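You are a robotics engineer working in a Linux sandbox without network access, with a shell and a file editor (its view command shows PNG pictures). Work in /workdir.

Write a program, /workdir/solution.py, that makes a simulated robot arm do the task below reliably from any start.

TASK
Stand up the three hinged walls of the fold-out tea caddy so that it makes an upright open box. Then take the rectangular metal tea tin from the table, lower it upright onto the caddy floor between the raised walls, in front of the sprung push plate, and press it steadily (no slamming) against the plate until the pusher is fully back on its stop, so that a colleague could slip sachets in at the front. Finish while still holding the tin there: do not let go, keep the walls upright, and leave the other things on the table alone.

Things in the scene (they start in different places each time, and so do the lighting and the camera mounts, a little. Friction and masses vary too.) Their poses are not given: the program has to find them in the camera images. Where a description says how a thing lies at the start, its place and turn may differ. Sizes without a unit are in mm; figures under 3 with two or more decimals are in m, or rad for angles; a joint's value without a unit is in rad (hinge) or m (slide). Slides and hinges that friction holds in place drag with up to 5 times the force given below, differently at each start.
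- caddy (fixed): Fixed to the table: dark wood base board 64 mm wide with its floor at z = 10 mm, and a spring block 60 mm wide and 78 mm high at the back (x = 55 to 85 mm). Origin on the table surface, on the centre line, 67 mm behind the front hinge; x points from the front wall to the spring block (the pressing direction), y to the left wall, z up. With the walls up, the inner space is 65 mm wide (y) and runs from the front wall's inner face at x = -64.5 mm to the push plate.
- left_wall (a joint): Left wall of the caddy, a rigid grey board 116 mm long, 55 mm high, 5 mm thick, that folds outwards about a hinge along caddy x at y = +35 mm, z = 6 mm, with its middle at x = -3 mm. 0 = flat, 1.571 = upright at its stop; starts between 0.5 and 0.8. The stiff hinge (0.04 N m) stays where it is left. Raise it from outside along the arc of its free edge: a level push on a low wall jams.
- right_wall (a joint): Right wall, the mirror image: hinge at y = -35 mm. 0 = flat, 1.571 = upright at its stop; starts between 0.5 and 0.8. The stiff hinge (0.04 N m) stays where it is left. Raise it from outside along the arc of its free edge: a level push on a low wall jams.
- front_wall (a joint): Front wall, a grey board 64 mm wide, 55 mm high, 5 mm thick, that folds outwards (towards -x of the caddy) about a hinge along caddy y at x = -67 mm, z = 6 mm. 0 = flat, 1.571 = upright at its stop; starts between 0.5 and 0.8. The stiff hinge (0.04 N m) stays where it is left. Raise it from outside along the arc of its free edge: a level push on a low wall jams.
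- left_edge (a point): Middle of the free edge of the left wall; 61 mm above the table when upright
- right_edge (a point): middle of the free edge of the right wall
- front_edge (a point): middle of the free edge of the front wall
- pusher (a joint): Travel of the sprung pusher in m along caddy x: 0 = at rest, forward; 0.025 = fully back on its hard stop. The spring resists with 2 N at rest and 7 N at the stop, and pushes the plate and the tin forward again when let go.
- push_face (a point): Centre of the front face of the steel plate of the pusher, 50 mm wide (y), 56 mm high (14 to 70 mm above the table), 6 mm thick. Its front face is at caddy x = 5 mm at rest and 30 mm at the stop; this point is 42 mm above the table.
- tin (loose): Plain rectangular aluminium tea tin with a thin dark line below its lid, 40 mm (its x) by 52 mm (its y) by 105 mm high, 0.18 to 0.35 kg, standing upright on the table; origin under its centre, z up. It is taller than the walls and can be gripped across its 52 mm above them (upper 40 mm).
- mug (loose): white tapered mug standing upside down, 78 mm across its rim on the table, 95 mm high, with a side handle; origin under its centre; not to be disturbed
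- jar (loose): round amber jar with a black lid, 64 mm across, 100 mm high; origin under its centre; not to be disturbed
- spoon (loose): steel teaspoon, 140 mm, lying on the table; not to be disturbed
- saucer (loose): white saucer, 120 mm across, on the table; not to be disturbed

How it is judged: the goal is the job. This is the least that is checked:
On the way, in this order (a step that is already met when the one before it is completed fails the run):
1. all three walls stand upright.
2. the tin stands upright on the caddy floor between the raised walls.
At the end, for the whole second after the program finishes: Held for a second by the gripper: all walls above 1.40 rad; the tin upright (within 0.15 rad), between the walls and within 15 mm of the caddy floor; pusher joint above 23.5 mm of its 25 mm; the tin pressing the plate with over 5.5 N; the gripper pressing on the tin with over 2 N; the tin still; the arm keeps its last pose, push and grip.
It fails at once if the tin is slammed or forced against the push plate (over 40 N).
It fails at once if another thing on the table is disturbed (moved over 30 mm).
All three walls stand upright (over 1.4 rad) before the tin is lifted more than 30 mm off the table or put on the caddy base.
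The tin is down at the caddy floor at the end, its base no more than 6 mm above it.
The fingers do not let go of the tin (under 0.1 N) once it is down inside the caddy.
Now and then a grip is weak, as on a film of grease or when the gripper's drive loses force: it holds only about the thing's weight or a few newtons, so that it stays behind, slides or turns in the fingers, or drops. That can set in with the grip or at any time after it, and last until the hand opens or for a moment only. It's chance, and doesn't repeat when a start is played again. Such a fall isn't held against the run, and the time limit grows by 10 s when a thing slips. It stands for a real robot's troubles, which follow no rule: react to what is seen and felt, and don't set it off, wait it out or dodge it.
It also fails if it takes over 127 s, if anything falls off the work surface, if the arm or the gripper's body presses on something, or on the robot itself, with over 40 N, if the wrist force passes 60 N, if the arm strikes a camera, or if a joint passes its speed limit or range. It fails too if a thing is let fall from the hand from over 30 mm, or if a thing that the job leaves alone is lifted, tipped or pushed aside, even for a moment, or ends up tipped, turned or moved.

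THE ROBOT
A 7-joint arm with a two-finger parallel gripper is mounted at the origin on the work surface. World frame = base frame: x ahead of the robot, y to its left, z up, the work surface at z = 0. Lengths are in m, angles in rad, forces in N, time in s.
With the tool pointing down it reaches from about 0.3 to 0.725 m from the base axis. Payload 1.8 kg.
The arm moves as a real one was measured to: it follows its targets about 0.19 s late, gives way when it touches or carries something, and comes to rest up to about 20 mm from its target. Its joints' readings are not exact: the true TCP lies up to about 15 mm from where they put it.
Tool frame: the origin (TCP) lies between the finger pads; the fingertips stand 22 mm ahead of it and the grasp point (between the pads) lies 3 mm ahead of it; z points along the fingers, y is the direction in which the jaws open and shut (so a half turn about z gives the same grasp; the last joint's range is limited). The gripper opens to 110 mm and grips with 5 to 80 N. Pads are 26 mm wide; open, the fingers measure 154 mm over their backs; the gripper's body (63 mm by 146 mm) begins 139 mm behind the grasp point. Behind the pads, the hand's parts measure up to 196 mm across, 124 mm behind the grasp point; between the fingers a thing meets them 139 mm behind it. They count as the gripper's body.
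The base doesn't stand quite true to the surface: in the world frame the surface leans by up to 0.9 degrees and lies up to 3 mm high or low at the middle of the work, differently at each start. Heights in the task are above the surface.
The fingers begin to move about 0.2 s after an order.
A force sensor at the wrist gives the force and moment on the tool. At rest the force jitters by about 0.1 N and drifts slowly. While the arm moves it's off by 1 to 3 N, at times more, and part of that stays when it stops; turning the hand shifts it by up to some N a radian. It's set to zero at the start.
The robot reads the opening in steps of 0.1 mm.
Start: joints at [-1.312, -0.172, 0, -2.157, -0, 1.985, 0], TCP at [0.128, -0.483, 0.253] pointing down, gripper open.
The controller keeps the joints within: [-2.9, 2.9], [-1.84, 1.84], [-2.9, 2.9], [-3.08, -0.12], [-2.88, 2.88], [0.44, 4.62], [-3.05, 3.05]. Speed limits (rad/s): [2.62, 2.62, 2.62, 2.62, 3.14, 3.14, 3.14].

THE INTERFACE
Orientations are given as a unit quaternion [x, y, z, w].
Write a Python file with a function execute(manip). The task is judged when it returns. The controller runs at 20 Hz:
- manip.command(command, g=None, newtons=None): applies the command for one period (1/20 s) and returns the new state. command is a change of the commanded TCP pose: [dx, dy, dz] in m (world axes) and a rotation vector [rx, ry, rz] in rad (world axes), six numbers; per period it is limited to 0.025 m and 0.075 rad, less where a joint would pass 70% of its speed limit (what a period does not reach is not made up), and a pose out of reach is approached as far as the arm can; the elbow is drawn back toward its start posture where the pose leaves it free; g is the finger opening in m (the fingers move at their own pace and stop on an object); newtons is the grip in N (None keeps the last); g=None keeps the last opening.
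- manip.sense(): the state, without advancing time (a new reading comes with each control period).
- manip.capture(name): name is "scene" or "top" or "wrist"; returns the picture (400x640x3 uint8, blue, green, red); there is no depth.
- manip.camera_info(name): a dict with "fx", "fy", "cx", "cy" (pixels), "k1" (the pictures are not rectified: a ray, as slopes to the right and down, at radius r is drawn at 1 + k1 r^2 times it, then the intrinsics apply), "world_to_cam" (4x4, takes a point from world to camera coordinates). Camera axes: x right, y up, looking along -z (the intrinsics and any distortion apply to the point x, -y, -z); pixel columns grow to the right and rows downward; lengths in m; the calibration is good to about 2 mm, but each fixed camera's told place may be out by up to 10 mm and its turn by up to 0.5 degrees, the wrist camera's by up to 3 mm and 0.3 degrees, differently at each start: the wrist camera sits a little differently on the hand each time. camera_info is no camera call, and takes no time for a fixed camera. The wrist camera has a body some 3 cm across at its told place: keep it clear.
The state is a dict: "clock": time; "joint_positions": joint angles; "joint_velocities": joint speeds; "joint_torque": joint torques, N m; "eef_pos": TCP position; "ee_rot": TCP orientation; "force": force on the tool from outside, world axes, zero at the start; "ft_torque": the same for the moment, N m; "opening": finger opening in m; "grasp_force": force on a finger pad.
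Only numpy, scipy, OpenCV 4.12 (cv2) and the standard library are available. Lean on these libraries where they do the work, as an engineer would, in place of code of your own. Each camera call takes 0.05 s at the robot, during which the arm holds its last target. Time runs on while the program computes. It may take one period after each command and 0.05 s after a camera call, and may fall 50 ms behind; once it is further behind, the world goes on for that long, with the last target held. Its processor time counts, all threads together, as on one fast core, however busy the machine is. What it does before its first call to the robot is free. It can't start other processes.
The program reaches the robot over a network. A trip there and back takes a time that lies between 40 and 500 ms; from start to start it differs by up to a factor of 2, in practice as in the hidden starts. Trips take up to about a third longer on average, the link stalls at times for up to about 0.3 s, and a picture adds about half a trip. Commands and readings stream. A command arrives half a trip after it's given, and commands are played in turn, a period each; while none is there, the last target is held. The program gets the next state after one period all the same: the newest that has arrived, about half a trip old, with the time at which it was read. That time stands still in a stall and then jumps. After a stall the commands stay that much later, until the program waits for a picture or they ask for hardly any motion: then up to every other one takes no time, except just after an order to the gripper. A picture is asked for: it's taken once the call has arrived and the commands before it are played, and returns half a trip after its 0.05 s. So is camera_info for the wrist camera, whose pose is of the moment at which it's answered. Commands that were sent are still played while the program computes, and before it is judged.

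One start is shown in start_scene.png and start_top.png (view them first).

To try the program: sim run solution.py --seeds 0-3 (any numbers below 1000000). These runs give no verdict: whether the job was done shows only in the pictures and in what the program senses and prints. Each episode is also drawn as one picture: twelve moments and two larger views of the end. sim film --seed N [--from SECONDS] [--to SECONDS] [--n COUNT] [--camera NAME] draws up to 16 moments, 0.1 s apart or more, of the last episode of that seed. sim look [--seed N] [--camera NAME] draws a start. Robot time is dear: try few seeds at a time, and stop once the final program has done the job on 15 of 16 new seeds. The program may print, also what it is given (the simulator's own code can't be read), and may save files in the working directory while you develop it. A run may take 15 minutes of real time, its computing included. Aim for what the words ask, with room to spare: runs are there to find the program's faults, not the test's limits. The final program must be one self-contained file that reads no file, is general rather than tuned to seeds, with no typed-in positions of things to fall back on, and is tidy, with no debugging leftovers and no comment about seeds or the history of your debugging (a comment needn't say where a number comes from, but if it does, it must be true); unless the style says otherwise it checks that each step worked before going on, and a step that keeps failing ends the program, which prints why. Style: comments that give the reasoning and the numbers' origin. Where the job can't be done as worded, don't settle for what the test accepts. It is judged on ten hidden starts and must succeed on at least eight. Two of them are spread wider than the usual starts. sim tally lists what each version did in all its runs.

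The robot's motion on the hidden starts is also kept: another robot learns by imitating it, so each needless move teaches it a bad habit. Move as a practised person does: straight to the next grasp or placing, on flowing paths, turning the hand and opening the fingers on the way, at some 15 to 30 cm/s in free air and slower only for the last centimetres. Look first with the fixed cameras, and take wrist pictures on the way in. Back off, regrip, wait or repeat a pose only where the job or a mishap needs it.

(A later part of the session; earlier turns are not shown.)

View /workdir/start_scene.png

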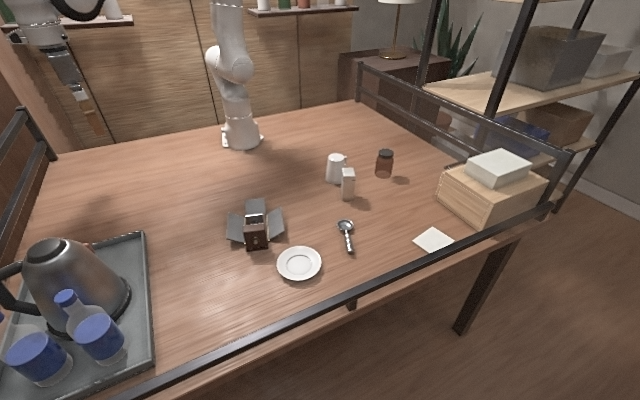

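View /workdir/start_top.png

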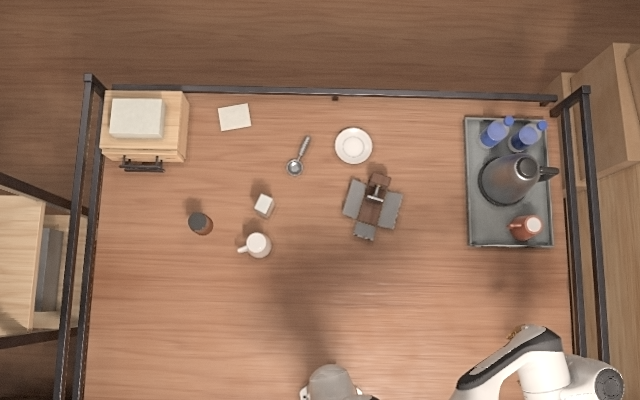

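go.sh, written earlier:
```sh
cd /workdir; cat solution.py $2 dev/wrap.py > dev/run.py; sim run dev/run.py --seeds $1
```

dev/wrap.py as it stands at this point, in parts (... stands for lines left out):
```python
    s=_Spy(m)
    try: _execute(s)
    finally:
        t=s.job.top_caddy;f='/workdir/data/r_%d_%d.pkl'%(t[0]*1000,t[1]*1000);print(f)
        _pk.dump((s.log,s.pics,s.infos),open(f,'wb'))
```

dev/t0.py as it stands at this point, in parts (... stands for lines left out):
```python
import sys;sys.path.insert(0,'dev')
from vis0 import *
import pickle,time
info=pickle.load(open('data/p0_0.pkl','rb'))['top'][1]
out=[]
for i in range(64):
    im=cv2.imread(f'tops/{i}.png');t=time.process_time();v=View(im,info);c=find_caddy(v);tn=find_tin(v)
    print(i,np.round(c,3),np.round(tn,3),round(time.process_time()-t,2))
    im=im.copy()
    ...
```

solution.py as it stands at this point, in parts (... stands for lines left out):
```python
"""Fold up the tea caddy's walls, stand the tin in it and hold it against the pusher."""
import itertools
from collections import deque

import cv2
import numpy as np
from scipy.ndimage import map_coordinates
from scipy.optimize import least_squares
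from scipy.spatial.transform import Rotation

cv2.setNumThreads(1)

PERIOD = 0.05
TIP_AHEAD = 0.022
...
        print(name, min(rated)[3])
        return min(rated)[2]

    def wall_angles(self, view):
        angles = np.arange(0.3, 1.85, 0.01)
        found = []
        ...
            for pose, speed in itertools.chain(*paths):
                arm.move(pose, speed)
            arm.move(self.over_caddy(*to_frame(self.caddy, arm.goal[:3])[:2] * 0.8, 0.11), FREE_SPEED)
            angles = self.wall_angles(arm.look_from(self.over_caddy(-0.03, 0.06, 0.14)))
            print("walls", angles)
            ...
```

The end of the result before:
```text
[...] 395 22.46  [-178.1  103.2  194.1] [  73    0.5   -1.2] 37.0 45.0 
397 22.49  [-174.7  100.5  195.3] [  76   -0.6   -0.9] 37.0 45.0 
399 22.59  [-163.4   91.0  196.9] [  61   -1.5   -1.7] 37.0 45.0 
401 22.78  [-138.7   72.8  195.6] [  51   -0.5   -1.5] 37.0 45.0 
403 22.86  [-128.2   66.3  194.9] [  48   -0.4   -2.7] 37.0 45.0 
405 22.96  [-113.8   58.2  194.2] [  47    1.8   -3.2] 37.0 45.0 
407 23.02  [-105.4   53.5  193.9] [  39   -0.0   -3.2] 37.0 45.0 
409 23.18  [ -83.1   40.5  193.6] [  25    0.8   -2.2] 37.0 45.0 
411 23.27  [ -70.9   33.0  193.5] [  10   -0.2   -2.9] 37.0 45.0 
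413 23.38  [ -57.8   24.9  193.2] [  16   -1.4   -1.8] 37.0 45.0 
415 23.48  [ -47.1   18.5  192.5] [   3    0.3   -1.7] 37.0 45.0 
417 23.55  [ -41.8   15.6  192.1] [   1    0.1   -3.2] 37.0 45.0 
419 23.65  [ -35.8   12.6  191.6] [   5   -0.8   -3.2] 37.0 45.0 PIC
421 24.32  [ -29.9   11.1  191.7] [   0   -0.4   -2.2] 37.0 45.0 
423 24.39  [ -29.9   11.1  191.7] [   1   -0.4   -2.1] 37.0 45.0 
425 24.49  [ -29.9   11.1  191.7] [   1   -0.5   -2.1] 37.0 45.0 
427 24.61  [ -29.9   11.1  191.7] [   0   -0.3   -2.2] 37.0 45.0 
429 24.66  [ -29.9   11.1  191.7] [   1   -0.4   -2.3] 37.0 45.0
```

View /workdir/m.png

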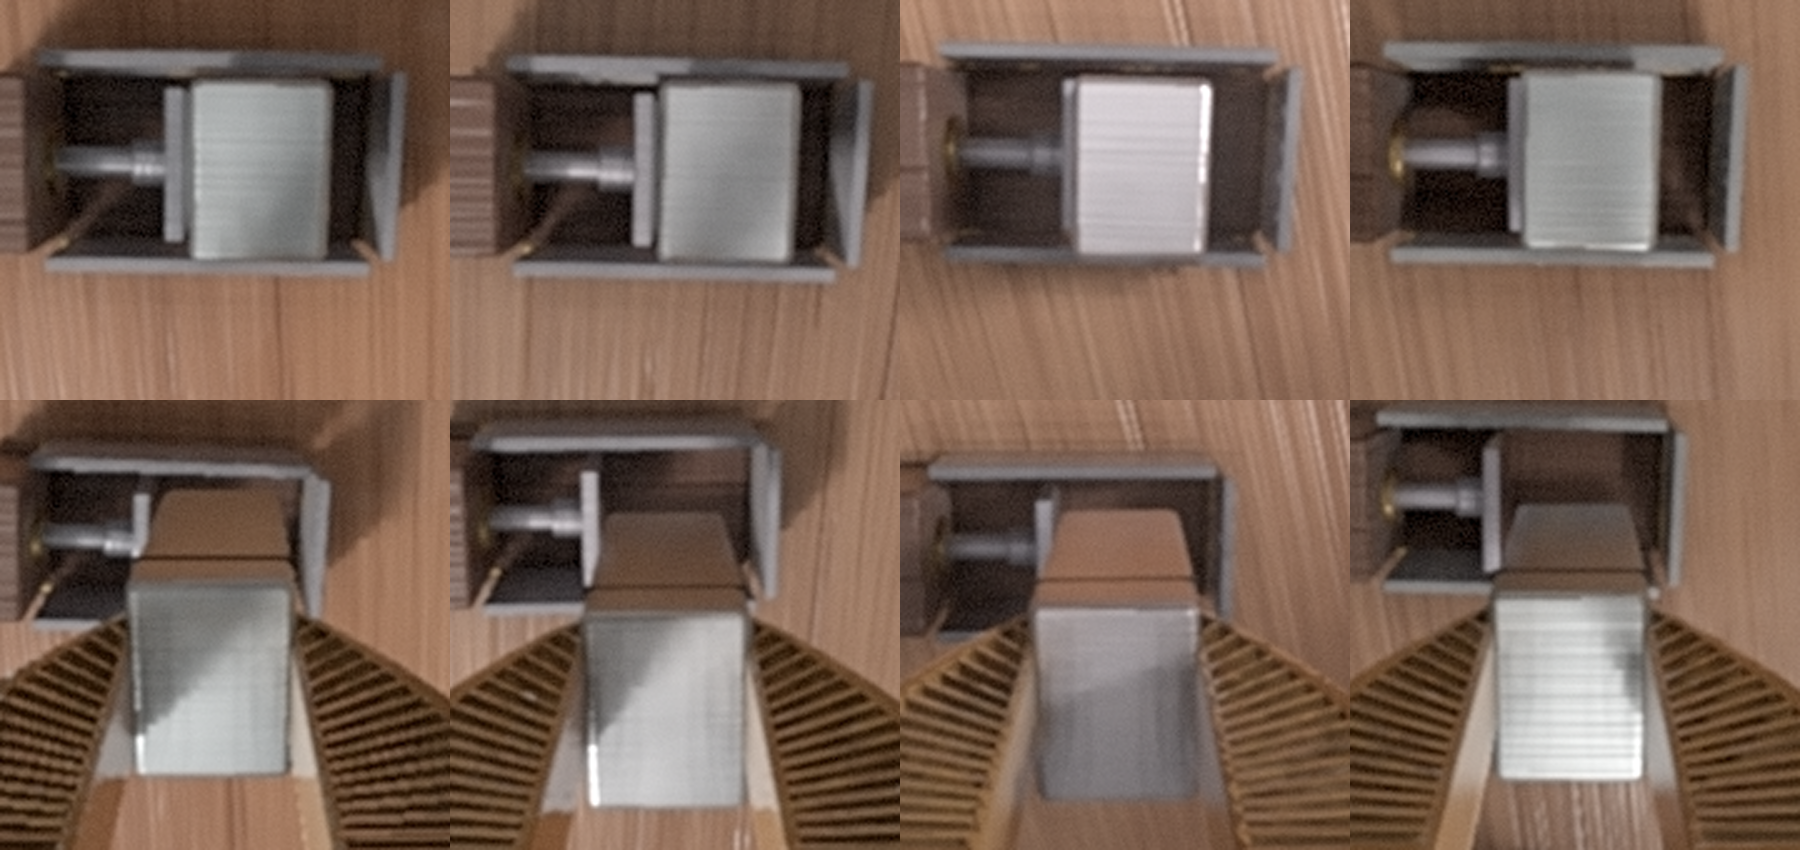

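```bash
cd /workdir; cp solution.py dev/v2.py; cat > solution.py <<'E'
"""Fold up the tea caddy's walls, stand the tin in it and hold it against the pusher.

The top camera finds caddy and tin to a few centimetres. Everything finer comes from wrist
pictures taken on the way in: they share the errors of the joint readings, so those cancel.

The jaws lie along the pressing direction. The flat sides of the shut fingers then face the
side walls, and the tin is pushed by a pad behind it instead of by friction alone.

Units are m, rad, N and s. A *frame* is (x, y, z, yaw) of a thing's origin. A hand *pose* is
(x, y, z, yaw, pitch, lean) of the point between the fingertips; with all three angles at zero
the fingers point down, the jaws lie along world y and the wrist camera is on the +x side.
"""
import itertools
from collections import deque

import cv2
import numpy as np
from scipy.ndimage import map_coordinates
from scipy.optimize import least_squares
from scipy.spatial.transform import Rotation

cv2.setNumThreads(1)  # all threads' time is charged, so more of them gain nothing

# The robot, from its description.
PERIOD = 0.05
TIP_AHEAD = 0.022
FINGER_HALF_WIDTH = 0.013
# A finger is a wedge: (height above its tip, thickness), read off wrist pictures and rounded up.
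FINGER_PROFILE = [(0.0, 0.003), (0.025, 0.017), (0.055, 0.030), (0.12, 0.042), (0.15, 0.050)]
WRIST = [0, 0, 0.39]  # roughly where the arm's wrist is, seen from the fingertips

# The things, from the task. A wall is (direction in which it folds out, distance of its hinge
# from the caddy's origin, extent along the hinge); they are raised in this order.
WALLS = {"left": (np.pi / 2, 0.035, (-0.055, 0.061)),
         "front": (np.pi, 0.067, (-0.032, 0.032)),
         "right": (-np.pi / 2, 0.035, (-0.061, 0.055))}
WALL_HEIGHT, WALL_HALF, HINGE_Z, FLOOR_Z = 0.055, 0.0025, 0.006, 0.010
TIN_X, TIN_Y, TIN_HEIGHT = 0.040, 0.052, 0.105
TIN_RIM = 0.0009  # its rounded edges mirror the table; set so that seen and felt heights agree
PRESSED_X = 0.030 - TIN_X / 2  # caddy x of the tin's middle with the pusher on its stop

# Choices.
FREE_SPEED, NEAR_SPEED = 0.28, 0.15
TURN_SPEED = np.array([1.2, 0.65, 0.65])  # tilting swings the whole forearm, so it is slower
UPRIGHT = 1.48      # half way from the 1.40 asked for to the stop: 5 mm at the wall's edge
GRIP_DEPTH = 0.033  # leaves the tips 82 mm high in the caddy, over plate (70) and block (78)
GRIP_N, FIRM_GRIP_N, WEAK_N = 45, 75, 20
CARRY_Z = 0.125     # of the tin's base: 25 mm over the jar, the tallest thing on the way
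ENTRY_X = -0.028    # about midway between the front wall and the plate
PRESS_N = 10.5      # the spring's 7 N plus floor friction; the link's delay adds about 3 N more


class GiveUp(Exception):
    """A step keeps failing."""


class Lost(Exception):
    """The tin is not in the hand, or not where it was expected."""


class Unfit(Exception):
    """The tin is still in the hand, but the step cannot go on like this."""


# ---------------------------------------------------------------------------------- geometry

def rot_z(angle):
    c, s = np.cos(angle), np.sin(angle)
    return np.array([[c, -s, 0], [s, c, 0], [0, 0, 1.0]])


def wrap(angle, around=0.0, period=2 * np.pi):
    """The equivalent of angle that is nearest to around."""
    return around + (angle - around + period / 2) % period - period / 2


def bearing_of(point):
    return np.arctan2(point[1], point[0])


def to_world(frame, points):
    return np.asarray(points) @ rot_z(frame[3]).T + frame[:3]


def to_frame(frame, points):
    return (np.asarray(points) - frame[:3]) @ rot_z(frame[3])


def attitude(pose):
    return Rotation.from_euler("ZYX", pose[3:])


def hand_to_world(pose, points):
    return np.asarray(points) @ attitude(pose).as_matrix().T + pose[:3]


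def corners(xs, ys, zs):
    return np.array(list(itertools.product(xs, ys, zs)), float)


def finger_points(opening):
    """Points on the two fingers, in the hand's frame."""
    heights = np.arange(0, 0.151, 0.01)
    return np.array([[[x, side * (opening / 2 + y), z]
                      for z, thick in zip(heights, np.interp(heights, *zip(*FINGER_PROFILE)))
                      for y in (0, thick) for x in (-FINGER_HALF_WIDTH, FINGER_HALF_WIDTH)]
                     for side in (-1, 1)])


def wall_edge(hinge, angle):
    """How far out and how high a wall's outer free edge is."""
    c, s = np.cos(angle), np.sin(angle)
    return hinge + WALL_HEIGHT * c + WALL_HALF * s, HINGE_Z + WALL_HEIGHT * s - WALL_HALF * c


def caddy_boxes(caddy):
    """Corners of the three walls, the plate and the block; caddy is its frame and wall angles."""
    boxes = []
    for (bearing, hinge, span), angle in zip(WALLS.values(), caddy[4:]):
        c, s = np.cos(angle), np.sin(angle)
        board = corners((0.002, WALL_HEIGHT), span, (-WALL_HALF, WALL_HALF))  # the pin hides 2 mm
        board = board @ np.array([[c, 0, s], [0, 1, 0], [-s, 0, c]]) + [hinge, 0, HINGE_Z]
        boxes.append(board @ rot_z(bearing).T)
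    boxes.append(corners((0.005, 0.011), (-0.025, 0.025), (0.014, 0.070)))
    boxes.append(corners((0.055, 0.085), (-0.030, 0.030), (FLOOR_Z, 0.078)))
    return to_world(caddy, boxes)


def tin_box(frame, size):
    return to_world(frame, corners((-size[0] / 2, size[0] / 2), (-size[1] / 2, size[1] / 2), (0, size[2])))


def top_face(frame, size):
    """The tin's upper face, the only one that shows bright: the others mirror the wood."""
    x, y = size[0] / 2 - TIN_RIM, size[1] / 2 - TIN_RIM
    return to_world(frame, [corners((-x, x), (-y, y), (size[2] - 0.0005, size[2]))])


# The tin's extent along its frame's x, y and z, for each way it can come to rest.
STANDING = (TIN_X, TIN_Y, TIN_HEIGHT)
LYING = [(TIN_HEIGHT, TIN_Y, TIN_X), (TIN_HEIGHT, TIN_X, TIN_Y)]


def patch(x, y, length, width):
    """1 inside a rectangle and 0 outside, with a 4 mm ramp for the pictures' blur."""
    return np.clip(0.5 + np.minimum(length / 2 - abs(x), width / 2 - abs(y)) / 0.004, 0, 1)


def open_caddy_pattern(x, y):
    """The three grey walls from above, at the middle of their starting range (0.65 rad)."""
    return patch(x + 0.003, abs(y) - 0.057, 0.116, 0.044) + patch(x + 0.089, y, 0.044, 0.064)


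# ------------------------------------------------------------------------------------ vision

class View:
    """One picture and its camera. Grey and metal things are told from the wood by their lack
    of colour, which, unlike brightness, survives shadows and changes of lighting."""

    def __init__(self, image, lens, world_to_cam, hidden=()):
        self.lens, self.world_to_cam, self.hidden = lens, np.asarray(world_to_cam), list(hidden)
        self.blue, _, red = cv2.split(image.astype(np.float32))
        warmth = (red - self.blue) / (red + self.blue + 10)
        # The wood's own warmth: the median over 160 pixels, much wider than any one thing.
        small = np.clip(warmth[::4, ::4] * 500, 40, 255).astype(np.uint8)
        wood = cv2.resize(cv2.medianBlur(small, 41), warmth.shape[::-1]) / np.float32(500)
        self.grey = np.clip(1 - warmth / wood, 0, 1)
        self.silver = self.grey * self.blue  # grey and bright
        self.brown = cv2.GaussianBlur(red - self.blue, (0, 0), 0.8)  # linear, so good for edges

    def project(self, points):
        cam = points @ self.world_to_cam[:3, :3].T + self.world_to_cam[:3, 3]
        u, v = cam[..., 0] / -cam[..., 2], cam[..., 1] / cam[..., 2]
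        lens = self.lens
        bend = 1 + lens["k1"] * (u * u + v * v)
        return np.stack([lens["fx"] * u * bend + lens["cx"], lens["fy"] * v * bend + lens["cy"]], -1)

    @staticmethod
    def read(layer, pixels):
        return map_coordinates(layer, pixels.T[::-1], order=1, mode="nearest").T

    def cover(self, solids):
        """Mask of the pixels that convex solids cover, with 2 pixels to spare."""
        mask = np.zeros(self.grey.shape, np.uint8)
        for solid in solids:
            hull = cv2.convexHull(self.project(solid).round().astype(np.int32))
            cv2.fillConvexPoly(mask, hull, 1)
            cv2.polylines(mask, [hull], True, 1, 5)
        return mask

    def match(self, layer, pattern, radius, centre, reach, yaws, step):
        """Best (correlation, x, y, yaw) of a flat pattern, within reach of centre and at its height."""
        xs, ys = (c + np.arange(-r - radius, r + radius, step) for c, r in zip(centre, reach))
        grid = np.stack(np.broadcast_arrays(xs[:, None], ys[None], centre[2]), -1)
        plan = cv2.remap(layer, self.project(grid).astype(np.float32), None, cv2.INTER_LINEAR)
        # A faint chequer keeps the normalised score low where there is next to nothing to see.
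        plan += np.float32(0.015 * plan.max()) * (-1) ** np.indices(plan.shape).sum(0)
        n = int(radius / step)
        x, y = step * np.mgrid[-n:n + 1, -n:n + 1]
        found = []
        for yaw in yaws:
            c, s = np.cos(yaw), np.sin(yaw)
            template = pattern(c * x + s * y, c * y - s * x).astype(np.float32)
            _, score, _, (j, i) = cv2.minMaxLoc(cv2.matchTemplate(plan, template, cv2.TM_CCOEFF_NORMED))
            found.append((score, xs[i + n], ys[j + n], yaw))
        return max(found)

    def match_tin(self, size, centre, reach, yaws, step, ignore=0):
        """Correlation and frame of the tin's upper face; centre is on the surface it rests on."""
        score, x, y, yaw = self.match(self.silver * (1 - ignore), lambda x, y: patch(x, y, *size[:2]),
                                      max(size[:2]) / 2 + 0.024, np.add(centre, [0, 0, size[2]]),
                                      reach, yaws, step)
        return score, np.array([x, y, centre[2], yaw])

    def outline(self, boxes, count):
        """A point every 3 pixels on the uncovered outlines of the first count boxes: the two
        corners it lies between, its share of the way, and the outward normal in the picture."""
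        rows = []
        for k in range(count):
            covered = self.cover([*boxes[:k], *boxes[k + 1:], *self.hidden])
            pixels = self.project(boxes[k]).astype(np.float32)
            hull = cv2.convexHull(pixels, returnPoints=False).ravel()
            for i, j in zip(hull, np.roll(hull, -1)):
                dx, dy = pixels[j] - pixels[i]
                length = np.hypot(dx, dy)
                share = np.arange(3, length - 3, 3) / length
                at = pixels[i] + share[:, None] * [dx, dy]
                free = map_coordinates(covered, at.T[::-1], order=0, cval=1) == 0
                rows += [(8 * k + i, 8 * k + j, t, dy / length, -dx / length) for t in share[free]]
        rows = np.array(rows).reshape(-1, 5)
        return rows[:, 0].astype(int), rows[:, 1].astype(int), rows[:, 2:3], rows[:, 3:]

    def fit(self, model, count, guess, spread, reaches):
        """Fit the first count boxes of model(params) to the grey-to-brown edges, looking for them
        within each of reaches (pixels) in turn. spread is how far guess is trusted. Returns the
        params and the share of the outline that the picture bears out."""
        guess, spread = np.array(guess, float), np.array(spread)
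        params = guess
        for reach in reaches:
            first, second, share, normal = self.outline(model(params), count)
            if len(share) < 8:
                return guess, 0.0

            def predicted(p):
                points = model(p).reshape(-1, 3)
                return self.project(points[first] * (1 - share) + points[second] * share)

            steps = np.arange(-reach, reach + 0.1, 0.25)
            outward = normal[:, None]
            lines = predicted(params)[:, None] + steps[:, None] * outward
            edge = self.read(self.brown, lines + outward) - self.read(self.brown, lines - outward)
            edge *= self.read(self.grey, lines - 2 * outward) > 0.5
            best = edge.argmax(1)
            clear = (edge.max(1) > 4) & (best > 0) & (best < len(steps) - 1)
            seen = lines[np.arange(len(best)), best]

            def misses(p):
                return ((predicted(p) - seen) * normal).sum(1)[clear]

            def costs(p):  # stray edges count only linearly, the guess keeps its full weight
                miss = misses(p)
                return np.r_[miss / (1 + (miss / 0.7) ** 2) ** 0.25, (p - guess) / spread]

            params = least_squares(costs, params, x_scale=spread, max_nfev=15).x
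        return params, np.sum(abs(misses(params)) < 1.5) / len(share)

    def wall_angles(self, caddy):
        """Follow each free edge's arc outwards to where the grey board ends."""
        angles = np.arange(0.3, 1.85, 0.01)
        found = []
        for bearing, hinge, span in WALLS.values():
            out, high = wall_edge(hinge, angles[:, None])
            edges = np.stack(np.broadcast_arrays(out, 0.85 * np.linspace(*span, 30), high), -1)
            at = self.project(to_world(caddy, edges @ rot_z(bearing).T))
            brown, grey = (np.median(self.read(layer, at), 1) for layer in (self.brown, self.grey))
            found.append(angles[3 + np.argmax((brown[:-6] - brown[6:]) * (grey[6:] > 0.4))])
        return np.array(found)

    def lid_end(self, tin, size):
        """+1 or -1: the end of a lying tin, along its frame's x, that has the lid's dark line."""
        def darkest_dip(end):
            along, across = end * np.arange(0.028, 0.0495, 0.0005), np.linspace(-0.012, 0.012, 13)
            points = to_world(tin, corners(along, across, size[2:]))
            level = self.read(self.blue, self.project(points)).reshape(len(along), -1).mean(1)
            return np.max(1 - level[5:-5] / np.minimum(level[:-10], level[10:]))

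        return max((1, -1), key=darkest_dip)


# ------------------------------------------------------------------------------------ motion

class Arm:
    """Streams straight legs through a 0.45 s smoothing window, so that successive moves flow
    into one another, and takes out the few millimetres by which the arm misses its targets."""

    WINDOW = np.hanning(11)[1:-1] / 5
    MEMORY = 24  # periods; outlasts the longest trip plus the arm's own lag

    def __init__(self, manip):
        self.manip = manip
        self.lens = manip.camera_info("wrist")
        self.state = manip.sense()
        self.goal = np.zeros(6)
        self.goal = self.sent = self.home = self.pose()
        # Taken once, at rest: asking with every picture would cost a trip each time.
        self.hand_to_cam = self.lens["world_to_cam"] @ self.hand_matrix()
        self.recent = deque([self.goal] * len(self.WINDOW), len(self.WINDOW))
        self.offset = np.zeros(6)  # where the arm goes minus where it is sent
        self.free = np.eye(6)
        self.trail = deque([(self.sent, self.free)] * self.MEMORY, self.MEMORY)
        self.opening = self.newtons = None
        self.watch = None  # called after every period; may raise

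    def pose(self):
        tool = Rotation.from_quat(self.state["ee_rot"])
        yaw, pitch, lean = (tool * Rotation.from_rotvec([np.pi, 0, 0])).as_euler("ZYX")
        return np.r_[self.state["eef_pos"] + tool.apply([0, 0, TIP_AHEAD]), wrap(yaw, self.goal[3]), pitch, lean]

    def hand_matrix(self):
        pose, matrix = self.pose(), np.eye(4)
        matrix[:3, :3], matrix[:3, 3] = attitude(pose).as_matrix(), pose[:3]
        return matrix

    def yield_along(self, *directions):
        """From now on the arm may be held back along these perpendicular world directions, so
        a miss there is contact and must not be corrected."""
        rows = np.array([np.r_[d, 0, 0, 0] for d in directions]).reshape(-1, 6)
        self.free = np.eye(6) - rows.T @ rows

    def freeze_offset(self):
        self.free = np.zeros((6, 6))

    def step(self, target):
        self.goal = target
        self.recent.append(target)
        wanted = self.WINDOW @ np.array(self.recent) - self.offset
        shift = hand_to_world(wanted, [0, 0, TIP_AHEAD]) - hand_to_world(self.sent, [0, 0, TIP_AHEAD])
        turn = (attitude(wanted) * attitude(self.sent).inv()).as_rotvec()
        self.state = self.manip.command(np.r_[shift, turn], self.opening, self.newtons)
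        self.sent = wanted
        self.trail.append((wanted, self.free))
        self.learn_offset()
        if self.watch:
            self.watch()

    def learn_offset(self):
        """Compare the reading with the nearest point of the path sent lately. That needs no
        knowledge of the delay. Fast legs count little: their misses are only passing."""
        scale = np.array([1, 1, 1, 0.2, 0.2, 0.2])  # a radian counts as 0.2 m
        path = np.array([sent for sent, _ in self.trail]) * scale
        legs, away = np.diff(path, axis=0), (self.pose() - self.offset) * scale - path[:-1]
        away -= np.clip((away * legs).sum(1) / ((legs * legs).sum(1) + 1e-12), 0, 1)[:, None] * legs
        nearest = np.linalg.norm(away, axis=1).argmin()
        gain = 0.1 / (1 + (np.linalg.norm(legs[nearest]) / PERIOD / 0.1) ** 2)
        free = self.trail[nearest + 1][1]
        self.offset = np.clip(self.offset + gain * free @ away[nearest] / scale, -0.025 / scale, 0.025 / scale)

    def follow(self, targets, until):
        for target in targets:
            self.step(target)
            if until and until():
                return True
        return False

    def move(self, pose, speed, until=None):
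        """A straight leg; True if until() cut it short."""
        way = pose - self.goal
        wrist_way = hand_to_world(pose, WRIST) - hand_to_world(self.goal, WRIST)
        duration = max(np.linalg.norm(way[:3]) / speed, np.linalg.norm(wrist_way) / 0.32,
                       np.linalg.norm(way[3:] / TURN_SPEED))
        return self.follow(np.linspace(self.goal, pose, max(1, round(duration / PERIOD)) + 1)[1:], until)

    def hold(self, seconds, until=None):
        return self.follow([self.goal] * round(seconds / PERIOD), until)

    def rise_to(self, z):
        if self.goal[2] < z:
            self.move(np.r_[self.goal[:2], z, self.goal[3:]], NEAR_SPEED)

    def look_from(self, pose):
        """Go to pose and take a wrist picture. The reading that comes with it is half a trip
        newer than the picture, so the arm eases in and has to be at rest."""
        way = pose - self.goal
        self.freeze_offset()
        self.move(pose - way * min(1, 0.025 / (np.linalg.norm(way[:3]) + 1e-9)), FREE_SPEED)
        self.move(pose, 0.09)
        self.hold(0.75)
        image = self.manip.capture("wrist")
        self.state = self.manip.sense()
        self.goal = self.pose()
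        self.offset = self.goal - self.sent
        self.yield_along()
        self.recent.extend([self.goal] * len(self.recent))
        self.trail.extend([(self.sent, self.free)] * self.MEMORY)
        fingers = hand_to_world(self.goal, finger_points(self.state["opening"]))
        return View(image, self.lens, self.hand_to_cam @ np.linalg.inv(self.hand_matrix()), fingers)


# --------------------------------------------------------------------------------------- job

class Job:
    def __init__(self, manip):
        self.manip = manip
        self.arm = Arm(manip)
        self.top = self.things = None  # the newest top picture, and a mask of what is in the way
        self.top_shift = np.zeros(3)   # from places in that picture to the arm's own coordinates
        self.caddy = None              # frame and starting wall angles
        self.centre_y = 0.0            # the middle between the raised walls, in the caddy's frame
        self.tin, self.tin_size = None, STANDING  # where and how the tin rests, or last rested
        self.base = None               # middle of the held tin's base, in the hand's frame
        self.unloaded = None           # wrist force with the tin touching nothing but the pads
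        self.weak_periods = 0

    def run(self):
        self.survey()
        self.raise_walls(self.measure_caddy())
        self.tin[:3] += self.top_shift
        for _ in range(6):
            try:
                if self.tin_size != STANDING:
                    self.stand_tin_up()
                self.grip_tin()
                if not self.in_caddy(self.tin):
                    self.bring_tin()
                self.press()
                return
            except Lost as mishap:
                print("Recovering:", mishap)
                self.find_tin_again()
            except Unfit as mishap:
                print("Starting over with the tin:", mishap)
        raise GiveUp("the tin did not get into the caddy in six tries")

    def over_caddy(self, x, y, z, lean=0.0):
        return np.r_[to_world(self.caddy, [x, y, z]), self.caddy[3] - np.pi / 2, 0, lean]

    def in_caddy(self, tin):
        x, y, _ = to_frame(self.caddy, tin[:3])
        return -0.065 < x < 0.03 and abs(y) < 0.033

    # The overview.

    def take_top_view(self):
        lens = self.manip.camera_info("top")
        self.top = View(self.manip.capture("top"), lens, lens["world_to_cam"])
        # The opening removes streaks of glare on the wood.
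        self.things = cv2.morphologyEx((self.top.grey > 0.4).astype(np.uint8), cv2.MORPH_OPEN, np.ones((3, 3)))

    def search_tin(self, size, ignore=0):
        """Look for the tin everywhere the arm can reach."""
        return self.top.match_tin(size, (0.5, 0.1, 0), (0.3, 0.55), np.arange(0, np.pi, 0.13), 0.003, ignore)

    def survey(self):
        for _ in range(3):
            self.take_top_view()
            score, x, y, yaw = self.top.match(self.top.grey, open_caddy_pattern, 0.124, (0.55, 0, 0.022),
                                              (0.25, 0.42), np.arange(-1.2, 1.21, 0.08), 0.004)
            self.caddy, agreement = self.top.fit(caddy_boxes, 3, [x, y, 0, yaw, 0.65, 0.65, 0.65],
                                                 [0.02, 0.02, 0.001, 0.1, 0.1, 0.1, 0.1], (3, 2))
            tin_score, self.tin = self.search_tin(STANDING)
            if score > 0.55 and agreement > 0.5 and tin_score > 0.7:  # true ones score over 0.7 and 0.85
                return
        raise GiveUp("the top camera does not show the caddy and the tin")

    def room(self, apart_from):
        """Distance from each pixel of the top picture to the nearest thing but the given solids."""
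        things = self.things & (1 - self.top.cover([solid - self.top_shift for solid in apart_from]))
        height = np.linalg.inv(self.top.world_to_cam)[2, 3] - TIN_HEIGHT
        return cv2.distanceTransform(1 - things, cv2.DIST_L2, 5) * height / self.top.lens["fx"]

    def crowding(self, room, points):
        """Zero if the points keep 20 mm from all things, which are taken to be as tall as the tin.
        Of the tall ones only the top shows, so each point is also looked up at that height."""
        points = points.reshape(-1, 3) - self.top_shift
        points = points[points[:, 2] < TIN_HEIGHT + 0.005]
        points = np.r_[points, points * [1, 1, 0] + [0, 0, 0.1]]
        return np.sum(np.clip(1 - View.read(room, self.top.project(points)) / 0.02, 0, 1) ** 2)

    # The walls.

    def measure_caddy(self):
        """Take the caddy's frame from the wrist camera, on the way to the left wall."""
        self.arm.opening, self.arm.newtons = 0.0, GRIP_N
        rough = self.caddy
        for height in (0.15, 0.19):
            view = self.arm.look_from(self.over_caddy(-0.03, 0.055, height))
            _, x, y, yaw = view.match(view.grey, open_caddy_pattern, 0.124, rough[:3] + [0, 0, 0.022],
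                                      (0.06, 0.06), rough[3] + np.array([-0.06, 0, 0.06]), 0.003)
            caddy, agreement = view.fit(caddy_boxes, 3, [x, y, 0, yaw, *rough[4:]],
                                        [0.01, 0.01, 0.01, 0.1, 0.1, 0.1, 0.1], (10, 5, 3))
            if agreement > 0.7:
                self.caddy, self.top_shift = caddy, caddy[:3] - rough[:3]
                return caddy[4:]
        raise GiveUp("the wrist camera does not show the caddy")

    def stroke(self, name, angle, along, lean, berth, overshoot):
        """Legs (pose, speed) that take the shut fingers down outside a wall, berth clear of it,
        scoop it up along the arc of its edge, press it home and leave."""
        bearing, hinge, _ = WALLS[name]
        # From the middle of the fingertips to the face that touches; the 9 mm was felt at the stop.
        hinge += 0.009 if name == "front" else FINGER_HALF_WIDTH
        out, high = wall_edge(hinge, angle)
        # The tips start 28 mm below the edge and end 15 mm below it. Rising faster than the edge
        # makes friction help, and makes up for the soft arm sagging under the push.
        low = max(high - 0.028, 0.008)
        legs = [(out + berth, 0.078, FREE_SPEED), (out + berth, low, NEAR_SPEED), (out + 0.004, low, 0.05)]
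        for step in np.linspace(angle, np.pi / 2, 5)[1:]:
            out, high = wall_edge(hinge, step)
            legs.append((out, high - 0.015, 0.07))
        # The last millimetre is slow to let the lagging arm get there.
        legs += [(out - overshoot, high - 0.015, 0.07), (out - overshoot - 0.001, high - 0.015, 0.005),
                 (out + 0.004, high - 0.011, NEAR_SPEED), (out + 0.012, 0.080, NEAR_SPEED)]
        return [(self.over_caddy(*rot_z(bearing) @ [r, along, z], lean), speed) for r, z, speed in legs]

    def best_stroke(self, name, angle, overshoot):
        """The first stroke, in order of preference, that keeps the fingers clear of other things.
        A lean of 0.4 stands the wedge's back upright, which the front wall needs."""
        floor = to_world(self.caddy, corners((-0.07, 0.085), (-0.035, 0.035), (FLOOR_Z,)))
        room, fingers = self.room([*caddy_boxes(self.caddy), floor]), finger_points(0)
        if name == "front":
            places, leans = (0, -0.015, 0.015), (0.4,)
        else:
            places, leans = np.sign(WALLS[name][0]) * np.array([0.025, 0.045, 0, -0.02, -0.04]), (0, 0.4)
        rated = []
        for rank, (berth, lean, along) in enumerate(itertools.product((0.014, 0.009), leans, places)):
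            legs = self.stroke(name, angle, along, lean, berth, overshoot)
            crowding = self.crowding(room, hand_to_world(legs[1][0], fingers))
            rated.append((crowding + 0.1 * rank, rank, legs))
            if crowding == 0:
                break
        return min(rated)[2]

    def look_at_walls(self):
        return self.arm.look_from(self.over_caddy(-0.03, 0.06, 0.14)).wall_angles(self.caddy)

    def raise_walls(self, angles):
        # Sideways the arm gives about 3 mm per newton (measured), and the stiffest hinge takes
        # 3.6 N at the edge; the first overshoot covers that and the camera's error.
        for overshoot in (0.017, 0.024, 0.030):
            strokes = [self.best_stroke(name, angle, overshoot)
                       for name, angle in zip(WALLS, angles) if angle < UPRIGHT]
            if not strokes:
                break
            self.arm.opening = 0.0
            self.arm.freeze_offset()
            for pose, speed in itertools.chain(*strokes):
                self.arm.move(pose, speed)
            x, y, _ = to_frame(self.caddy, self.arm.goal[:3])
            self.arm.move(self.over_caddy(0.8 * x, 0.8 * y, 0.11), FREE_SPEED)
            angles = self.look_at_walls()
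        if min(angles) < UPRIGHT:
            raise GiveUp(f"the walls (left, front, right) stay at {np.round(angles, 2)} rad")
        self.centre_y = WALL_HEIGHT * (angles[2] - angles[0]) / 2

    # Taking the tin.

    def locate_tin(self, view_pose):
        """Refine self.tin from a wrist picture, which is returned."""
        view, size = self.arm.look_from(view_pose), self.tin_size
        score, rough = view.match_tin(size, self.tin[:3], (0.04, 0.04), self.tin[3] + np.arange(-0.3, 0.31, 0.1), 0.002)
        tin, agreement = view.fit(lambda p: top_face(p, size), 1, rough, [0.01, 0.01, 0.002, 0.1], (6, 3))
        if self.in_caddy(rough) and score > 0.6:
            self.tin = rough  # between grey walls the lid has no edges against wood to fit
        elif score > 0.7 and agreement > 0.7:
            self.tin = tin
        else:
            raise Lost("the wrist camera does not show the tin where it should be")
        return view

    def open_for(self, width, grasp):
        """12 mm to spare on each side, or 7.5 mm if the grasp pose has close neighbours."""
        room = self.room([tin_box(self.tin, self.tin_size)])
        crowded = self.crowding(room, hand_to_world(grasp, finger_points(width + 0.024))) > 2
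        self.arm.opening = width + (0.015 if crowded else 0.024)

    def close_on(self, width):
        arm = self.arm
        arm.hold(0.35)  # the fingers start 0.2 s after the order, just as the arm arrives
        arm.opening, arm.newtons = 0.0, GRIP_N
        arm.freeze_offset()
        arm.hold(1.6, lambda: arm.state["grasp_force"] > WEAK_N or arm.state["opening"] < width - 0.01)
        if abs(arm.state["opening"] - width) > 0.007:
            raise Lost("the fingers did not close on the tin")

    def let_go(self, width):
        self.arm.watch = None
        self.arm.opening = width + 0.018
        self.arm.hold(1.5, lambda: self.arm.state["opening"] > width + 0.012)

    def watch_grip(self, patience=np.inf):
        """From now on raise if the tin leaves the fingers, or the grip stays weak for patience s."""
        def watch():
            state = self.arm.state
            if state["opening"] < TIN_X - 0.01:
                raise Lost("the tin has slipped out of the fingers")
            self.weak_periods = self.weak_periods + 1 if state["grasp_force"] < WEAK_N else 0
            if self.weak_periods * PERIOD > patience:
                raise Unfit("the grip has gone weak")

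        self.weak_periods, self.arm.watch = 0, watch

    def grip_tin(self):
        arm = self.arm

        def at(z, back=0.0):
            return np.r_[to_world(self.tin, [0, back, z]), self.tin[3] - np.pi / 2, 0, 0]

        # Of the two equal grasps take the one with less turn to the caddy, unless the last joint
        # (about bearing minus yaw) would come within 0.35 rad of its limit.
        self.tin[3] = wrap(self.tin[3], max(self.caddy[3], bearing_of(self.tin) - 2.7 + np.pi), np.pi)
        self.open_for(TIN_X, at(TIN_HEIGHT - GRIP_DEPTH))
        self.locate_tin(at(TIN_HEIGHT + 0.04, back=0.02))  # a little back, so the tips hide nothing
        self.unloaded = arm.state["force"]
        arm.move(at(TIN_HEIGHT + 0.017), 0.1)
        arm.move(at(TIN_HEIGHT - GRIP_DEPTH), 0.08)
        self.close_on(TIN_X)
        pose = arm.pose()
        self.base = attitude(pose).inv().apply(self.tin[:3] - pose[:3]) * [1, 0, 1]  # the jaws centre it

    def holding_at(self, frame, point):
        """The hand pose that puts the tin's base at a point of a frame, squared up to it."""
        pose = np.r_[to_world(frame, point), frame[3] - np.pi / 2, 0, 0]
        pose[:3] -= attitude(pose).apply(self.base)
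        return pose

    def tin_at(self, x, z):
        return self.holding_at(self.caddy, [x, self.centre_y, z])

    def tin_place(self):
        """Where the held tin's base is now, in the caddy's frame."""
        return to_frame(self.caddy, hand_to_world(self.arm.pose(), self.base))

    def measure_hold(self, view_pose):
        """See how the tin sits in the hand: it may have slid."""
        view = self.arm.look_from(view_pose)
        view.hidden = []  # the lid is nearer to the camera than the fingers beside it
        pose = self.arm.pose()
        fits = [view.fit(lambda p: hand_to_world(pose, top_face(np.r_[p, np.pi / 2], STANDING)), 1,
                         self.base - [0, 0, slid], [0.01, 0.01, 0.01], (10, 5, 3)) for slid in (0, 0.018)]
        base, agreement = max(fits, key=lambda fit: fit[1])
        if agreement < 0.45:
            raise Unfit("the tin sits askew in the hand")
        self.base = base
        depth = TIN_HEIGHT + base[2]
        if depth < GRIP_DEPTH - 0.008:
            self.arm.newtons = FIRM_GRIP_N  # the plate pries harder at a shorter grip
        return depth

    # Into the caddy.

    def bring_tin(self):
        """Lift the tin, carry it over and lower it; if that goes wrong, put it back."""
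        arm = self.arm
        try:
            self.watch_grip(patience=1.0)
            arm.move(self.holding_at(self.tin, [0, 0, CARRY_Z]), NEAR_SPEED)
            if self.measure_hold(self.tin_at(ENTRY_X, CARRY_Z)) < 0.015:
                raise Unfit("the tin has slid to the fingertips")
            self.watch_grip()  # from here on the caddy is the nearest place to set it down
            self.lower()
        except Unfit:
            self.put_back()
            raise

    def lower(self):
        arm = self.arm
        self.unloaded = arm.state["force"]

        def felt():  # well above the floor it takes more than the 3 N that motion can fake
            near_floor = self.tin_place()[2] < FLOOR_Z + 0.006
            return arm.state["force"][2] - self.unloaded[2] > (2 if near_floor else 5.5)

        touched = (arm.move(self.tin_at(ENTRY_X, 0.08), 0.12, felt)
                   or arm.move(self.tin_at(ENTRY_X, 0.025), 0.06, felt))
        # The touch is reported up to 0.9 s late, so aim only a little below the floor at a time.
        arm.yield_along([0, 0, 1])
        for below in (0.008, 0.014, 0.020):
            touched = (touched or arm.move(self.tin_at(ENTRY_X + 0.002, FLOOR_Z - below), 0.035, felt)
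                       or arm.hold(1.1, felt))
        if not touched:
            raise Unfit("the tin does not meet the caddy's floor")
        height = self.tin_place()[2]
        if height > FLOOR_Z + 0.008:  # either it has slid in the fingers, or it is on a wall
            self.measure_hold(self.tin_at(ENTRY_X, height))
            if self.tin_place()[2] > FLOOR_Z + 0.02:
                raise Unfit("the tin has caught on the caddy's rim")

    def press(self):
        """Push the plate home, and stay there."""
        arm = self.arm
        forward, z = rot_z(self.caddy[3])[:, 0], self.tin_place()[2] - 0.001

        def push():
            return (self.unloaded - arm.state["force"]) @ forward

        def weak():
            return arm.state["grasp_force"] < WEAK_N

        for attempt in range(4):
            try:
                self.watch_grip(patience=0.3)
                arm.yield_along([0, 0, 1], forward)
                # The spring's 7 N holds the arm back by some 25 mm, so the first leg ends about
                # where the pusher meets its stop, and the slow one builds up the force.
                arm.move(self.tin_at(PRESSED_X + 0.025, z), 0.04)
                arm.move(self.tin_at(PRESSED_X + 0.07, z), 0.015, lambda: push() > PRESS_N)
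                arm.hold(1.0)
                arm.hold(0.5, lambda: not weak())
                # At the stop the base reads about 6 mm short, as the hand and the pads give.
                short = PRESSED_X - self.tin_place()[0]
                if push() > PRESS_N - 1 and short < 0.012 and not weak():
                    print(f"Done: holding the tin against the pusher's stop with {push():.1f} N.")
                    return
                raise Unfit(f"{push():.1f} N leaves the tin {short * 1000:.0f} mm from the stop")
            except Unfit as mishap:
                print("Pressing again:", mishap)
                self.watch_grip()
                arm.move(self.tin_at(PRESSED_X - 0.005, z), 0.05)
                arm.hold(0.5)
                if weak():
                    # Only opening restores the drive. The half-compressed spring keeps the tin
                    # against the rear pad meanwhile, so the hand does not let go of it.
                    arm.opening = TIN_X + 0.010 + 0.004 * attempt
                    arm.hold(0.6)
                    self.close_on(TIN_X)
        raise GiveUp("the pusher does not stay on its stop")

    # Mishaps.

    def set_down(self, pose, width):
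        """Lower the tin onto the table, where it should arrive with the hand at pose, and let go."""
        arm = self.arm
        before = arm.state["force"][2]

        def felt():
            return arm.state["force"][2] - before > 7

        arm.yield_along([0, 0, 1])
        if (arm.move(pose + [0, 0, 0.02, 0, 0, 0], 0.08, felt) or arm.move(pose - [0, 0, 0.006, 0, 0, 0], 0.04, felt)
                or arm.hold(0.7, felt)):
            arm.move(np.r_[pose[:2], arm.pose()[2], pose[3:]], 0.08)
            arm.hold(0.4)
        self.let_go(width)

    def put_back(self):
        """Return the held tin to where it stood, the one place known to be free."""
        arm = self.arm
        self.watch_grip()
        was_lowered = self.in_caddy(arm.goal) and self.tin_place()[2] < CARRY_Z - 0.03
        above = self.holding_at(self.tin, [0, 0, CARRY_Z])
        if np.linalg.norm((above - arm.goal)[:2]) > 0.005:
            arm.rise_to(above[2])
            arm.move(above, FREE_SPEED)
        self.set_down(self.holding_at(self.tin, [0, 0, 0]), TIN_X)
        arm.rise_to(TIN_HEIGHT + 0.04)
        if was_lowered:
            self.raise_walls(self.look_at_walls())

    def find_tin_again(self):
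        arm = self.arm
        stayed = (arm.watch and self.tin_size == STANDING
                  and np.linalg.norm(arm.pose()[:2] - self.tin[:2]) < 0.03)
        arm.watch = None
        arm.opening = max(arm.opening, TIN_X + 0.015)
        arm.rise_to(TIN_HEIGHT + 0.05)
        if stayed:
            return  # it slid out over its own place, so the next wrist picture should show it
        # Out of the top camera's way. Whatever was there before, apart from tin and caddy, is not it.
        around_caddy = to_world(self.caddy, corners((-0.125, 0.09), (-0.09, 0.09), (0, TIN_HEIGHT)))
        was_clear = self.top.cover([around_caddy - self.top_shift, tin_box(self.tin, self.tin_size) - self.top_shift])
        others = self.things & (1 - was_clear)
        arm.move(arm.home, FREE_SPEED)
        self.take_top_view()
        (score, tin), size = max(((self.search_tin(size, others), size) for size in (STANDING, *LYING)),
                                 key=lambda found: found[0][0])
        if score < 0.65:
            raise GiveUp("the tin is nowhere to be seen")
        tin[:3] += self.top_shift
        self.tin, self.tin_size = tin, size
        if self.in_caddy(tin):
            if size != STANDING:
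                raise GiveUp("the tin has fallen across the caddy")
            self.tin[2] += FLOOR_Z
        self.raise_walls(self.look_at_walls())  # it may have knocked one over

    def righting_poses(self, tin):
        """Hand poses for standing up a lying tin whose frame's x points to the lid: the grasp,
        tilted 45 degrees over the lid, and the same grasp with the tin upright."""
        hold, low = 0.060, 0.017  # the tips: just past the tin's middle, their corner 8 mm off the table
        tips = to_world(tin, [hold - TIN_HEIGHT / 2, 0, 0])
        yaw = wrap(tin[3] + np.pi, bearing_of(tin))  # the camera on the upper side
        return (np.r_[tips + [0, 0, low], yaw, -np.pi / 4, 0], np.r_[tips + [0, 0, hold], yaw, np.pi / 4, 0])

    def righting_place(self):
        """The frame nearest to the lying tin's from which it can be stood up: within the wrist's
        reach and the last joint's range, and clear of other things."""
        room, fingers = self.room([tin_box(self.tin, self.tin_size)]), finger_points(0.08)
        caddy = to_world(self.caddy, [-0.01, 0, 0])

        def suits(tin):
            for pose in self.righting_poses(tin):
                wrist = hand_to_world(pose, WRIST)
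                if not 0.33 < np.hypot(*wrist[:2]) < 0.72 or abs(bearing_of(wrist) - pose[3]) > 2.3:
                    return False
                points = np.r_[hand_to_world(pose, fingers).reshape(-1, 3), tin_box(tin, self.tin_size)]
                if self.crowding(room, points) > 0 or np.hypot(*(points - caddy).T[:2]).min() < 0.11:
                    return False
            return True

        places = [np.r_[to_world(np.r_[0, 0, self.tin[2], bearing], [radius, 0, 0]), bearing + side]
                  for radius in (0.4, 0.47, 0.54) for bearing in np.arange(-0.6, 1.0, 0.15)
                  for side in (-np.pi / 2, np.pi / 2)]
        places.sort(key=lambda p: np.hypot(*(p - self.tin)[:2]) + 0.1 * abs(wrap(p[3] - self.tin[3])))
        for place in [self.tin, *places]:
            if suits(place):
                return place
        raise GiveUp("there is no room to stand the fallen tin up")

    def shift_lying_tin(self, place):
        arm, width = self.arm, self.tin_size[1]
        turn = wrap(place[3] - self.tin[3])
        middle = (bearing_of(self.tin) + bearing_of(place)) / 2
        yaw = wrap(self.tin[3], middle - turn / 2, np.pi)  # shares the turn out over the last joint's range
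        start, end = np.r_[self.tin[:3], yaw, 0, 0], np.r_[place[:3], yaw + turn, 0, 0]
        up = np.array([0, 0, 1, 0, 0, 0])
        self.open_for(width, start + 0.012 * up)
        arm.move(start + 0.12 * up, FREE_SPEED)
        arm.move(start + 0.012 * up, 0.1)
        self.close_on(width)
        self.watch_grip()
        arm.move(start + 0.14 * up, NEAR_SPEED)
        arm.move(end + 0.14 * up, FREE_SPEED)
        self.set_down(end + 0.012 * up, width)
        arm.rise_to(0.13)
        self.tin = place.copy()

    def stand_tin_up(self):
        arm, width = self.arm, self.tin_size[1]
        arm.opening = width + 0.024
        yaw = wrap(self.tin[3], bearing_of(self.tin), np.pi)
        view = self.locate_tin(np.r_[to_world(np.r_[self.tin[:3], yaw], [-0.04, 0, 0.14]), yaw, 0, 0])
        if view.lid_end(self.tin, self.tin_size) < 0:
            self.tin[3] += np.pi
        place = self.righting_place()
        if place is not self.tin:
            self.shift_lying_tin(place)
        grasp, upright = self.righting_poses(self.tin)
        up = np.array([0, 0, 1, 0, 0, 0])
        arm.opening = width + 0.028
        arm.move(grasp + 0.11 * up, FREE_SPEED)
        arm.yield_along()
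        arm.move(grasp, 0.07)
        self.close_on(width)
        self.watch_grip()
        arm.move(grasp + 0.05 * up, 0.1)
        arm.move(upright + 0.035 * up, NEAR_SPEED)
        self.set_down(upright, width)
        arm.rise_to(TIN_HEIGHT + 0.04)
        # The side that was up now faces away from where the lid pointed.
        base = to_world(np.r_[upright[:2], self.tin[2:]], [grasp[2] - self.tin[2] - self.tin_size[2] / 2, 0, 0])
        self.tin = np.r_[base, self.tin[3] + (0 if width == TIN_Y else np.pi / 2)]
        self.tin_size = STANDING


def execute(manip):
    try:
        Job(manip).run()
    except GiveUp as reason:
        print("Stopped:", reason)
E
cat > dev/wrap.py <<'E'

import pickle as _pk, os as _os, time as _t
np.set_printoptions(precision=4,suppress=True,linewidth=200)
_execute=execute
class _Spy:
    def __init__(s,m): s.m=m;s.log=[];s.pics=[];s.infos={};s.job=None;s.inject=None
    def command(s,c,g=None,n=None):
        if s.inject: g,n=s.inject(g,n)
        st=s.m.command(c,g,n);a=s.job.arm;s.log.append((a.goal.copy(),a.sent.copy(),a.offset.copy(),g,st,s.job.caddy.copy()));return st
    def sense(s): return s.m.sense()
    def capture(s,n):
        im=s.m.capture(n);s.pics.append((n,im,s.m.sense(),len(s.log)));return im
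    def camera_info(s,n):
        r=s.m.camera_info(n);s.infos[n]=(r,s.m.sense());return r
_run=Job.run
def _r(self): self.manip.job=self;_run(self)
Job.run=_r
def _trace(cls,name,f=lambda s,r:r):
    o=getattr(cls,name)
    def w(self,*a,**k):
        r=o(self,*a,**k);print(' ',name,f(self,r));return r
    setattr(cls,name,w)
_trace(View,'wall_angles');_trace(View,'lid_end');_trace(Job,'righting_place')
_trace(View,'match_tin');_trace(Job,'measure_hold',lambda s,r:s.base);_trace(Job,'lower',lambda s,r:s.tin_place())
_trace(Job,'press',lambda s,r:(s.tin_place(),s.arm.pose()[4:],(s.arm.state['force']-s.unloaded)@rot_z(s.caddy[3])))
def execute(m):
    s=_Spy(m)
    try: _execute(s)
    finally:
        t=s.log[0][5];f='/workdir/data/r_%d_%d.pkl'%(t[0]*1000,t[1]*1000);print(f)
        _pk.dump((s.log,s.pics,s.infos),open(f,'wb'))
E
cat > dev/drop.py <<'E'

_b=Job.bring_tin
def _bt(self):
    if not hasattr(self,'did'):
        self.did=1;n0=len(self.manip.log);sp=self.manip
        sp.inject=lambda g,n:(0.05,n) if 34<=len(sp.log)-n0<42 else (g,n)
    _b(self)
Job.bring_tin=_bt
E
cat > dev/t5.py <<'E'
import sys;sys.path.insert(0,'.')
from solution import *
import pickle
np.set_printoptions(precision=3,suppress=True,linewidth=200)
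info=pickle.load(open('data/p0_0.pkl','rb'))['top'][1]
res=[]
for i in range(300):
    im=cv2.imread(f'tops/{i}.png')
    class M:
        def camera_info(s,n): return info
        def capture(s,n): return im
    j=Job.__new__(Job);j.manip=M();j.survey()
    s,t=j.search_tin(STANDING);m=j.top.cover([tin_box(t,STANDING)])
    s2,t2=j.search_tin(STANDING,m)
    res.append([i,s,s2,s-s2,*t2[:2]])
res=np.array(res);print(res[np.argsort(res[:,3])[:10]]);print(res[:,2].max())
E
python3 dev/t5.py; sh dev/go.sh 6-7 dev/drop.py
```

```text
[[227.      0.892   0.889   0.003   0.63    0.178]
 [245.      0.889   0.866   0.023   0.654   0.298]
 [ 88.      0.912   0.878   0.034   0.69    0.28 ]
 [289.      0.896   0.86    0.036   0.516   0.379]
 [ 26.      0.927   0.882   0.044   0.66    0.259]
 [265.      0.951   0.902   0.049   0.495   0.403]
 [185.      0.948   0.894   0.054   0.564   0.376]
 [256.      0.964   0.91    0.055   0.561   0.388]
 [212.      0.968   0.912   0.056   0.498   0.337]
 [128.      0.947   0.89    0.057   0.558   0.415]]
0.914612352848053
seed 6: ran (66.84 s, 0.23 s of it while the program computed)
  peaks (forces smoothed over 0.04 s; joint_speed as a share of its limit): {'wrist_N': 13.25, 'joint_speed': 0.63}
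  printed:
      match_tin (0.9612004160881042, array([0.492, 0.337, 0.   , 1.95 ]))
      wall_angles [1.56 1.56 1.58]
      match_tin (0.9724588990211487, array([0.505 , 0.3393, 0.0089, 1.95  ]))
    Recovering: the tin has slipped out of the fingers
      match_tin (0.7521184086799622, array([0.576, 0.007, 0.   , 0.26 ]))
      match_tin (0.8921727538108826, array([ 0.5885, -0.0165,  0.    ,  1.82  ]))
      match_tin (0.9767071008682251, array([ 0.5885, -0.0165,  0.    ,  1.82  ]))
      wall_angles [1.56 1.56 1.57]
      match_tin (0.9803787469863892, array([ 0.599 , -0.0187,  0.0089,  1.82  ]))
      lid_end -1
      righting_place [ 0.5339  0.0807  0.0126 -1.4208]
      match_tin (0.9562519788742065, array([0.5437, 0.0622, 0.0126, 0.15  ]))
      measure_hold [-0.0013 -0.0013 -0.077 ]
      lower [-0.0264  0.0007  0.0114]
    Done: holding the tin against the pusher's stop with 13.3 N.
      press (array([0.0047, 0.0019, 0.0123]), array([ 0.013 , -0.0368]), array([-13.3181,  -1.1411,   5.6536]))
    /workdir/data/r_596_-148.pkl
seed 7: ran (70.13 s, 0.24 s of it while the program computed)
  peaks (forces smoothed over 0.04 s; joint_speed as a share of its limit): {'wrist_N': 21.43, 'joint_speed': 0.53}
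  printed:
      match_tin (0.9656201004981995, array([0.561, 0.136, 0.   , 0.78 ]))
      wall_angles [1.55 1.54 1.59]
      match_tin (0.8769634962081909, array([0.5676, 0.135 , 0.0064, 0.88  ]))
    Recovering: the tin has slipped out of the fingers
      match_tin (0.6972408890724182, array([0.603, 0.028, 0.   , 2.86 ]))
      match_tin (0.9863921999931335, array([0.6125, 0.0045, 0.    , 1.3   ]))
      match_tin (0.906878650188446, array([0.6095, 0.0045, 0.    , 1.3   ]))
      wall_angles [1.55 1.53 1.58]
      match_tin (0.9734194278717041, array([ 0.6166, -0.003 ,  0.0064,  1.3   ]))
      lid_end 1
      righting_place [ 0.4647 -0.0702  0.01    1.4208]
      match_tin (0.9613581299781799, array([ 0.4734, -0.0558,  0.01  ,  1.4208]))
      measure_hold [ 0.0028  0.0009 -0.0768]
      lower [-0.0281 -0.0008  0.0101]
    Done: holding the tin against the pusher's stop with 13.6 N.
      press (array([ 0.0037, -0.0029,  0.0114]), array([-0.0031, -0.0444]), array([-13.5767,  -1.4109,   5.2431]))
    /workdir/data/r_659_-147.pkl
seed 6 drawn, picture: /workdir/pics/film_16_6.png
seed 7 drawn, picture: /workdir/pics/film_16_7.png
2 run
```

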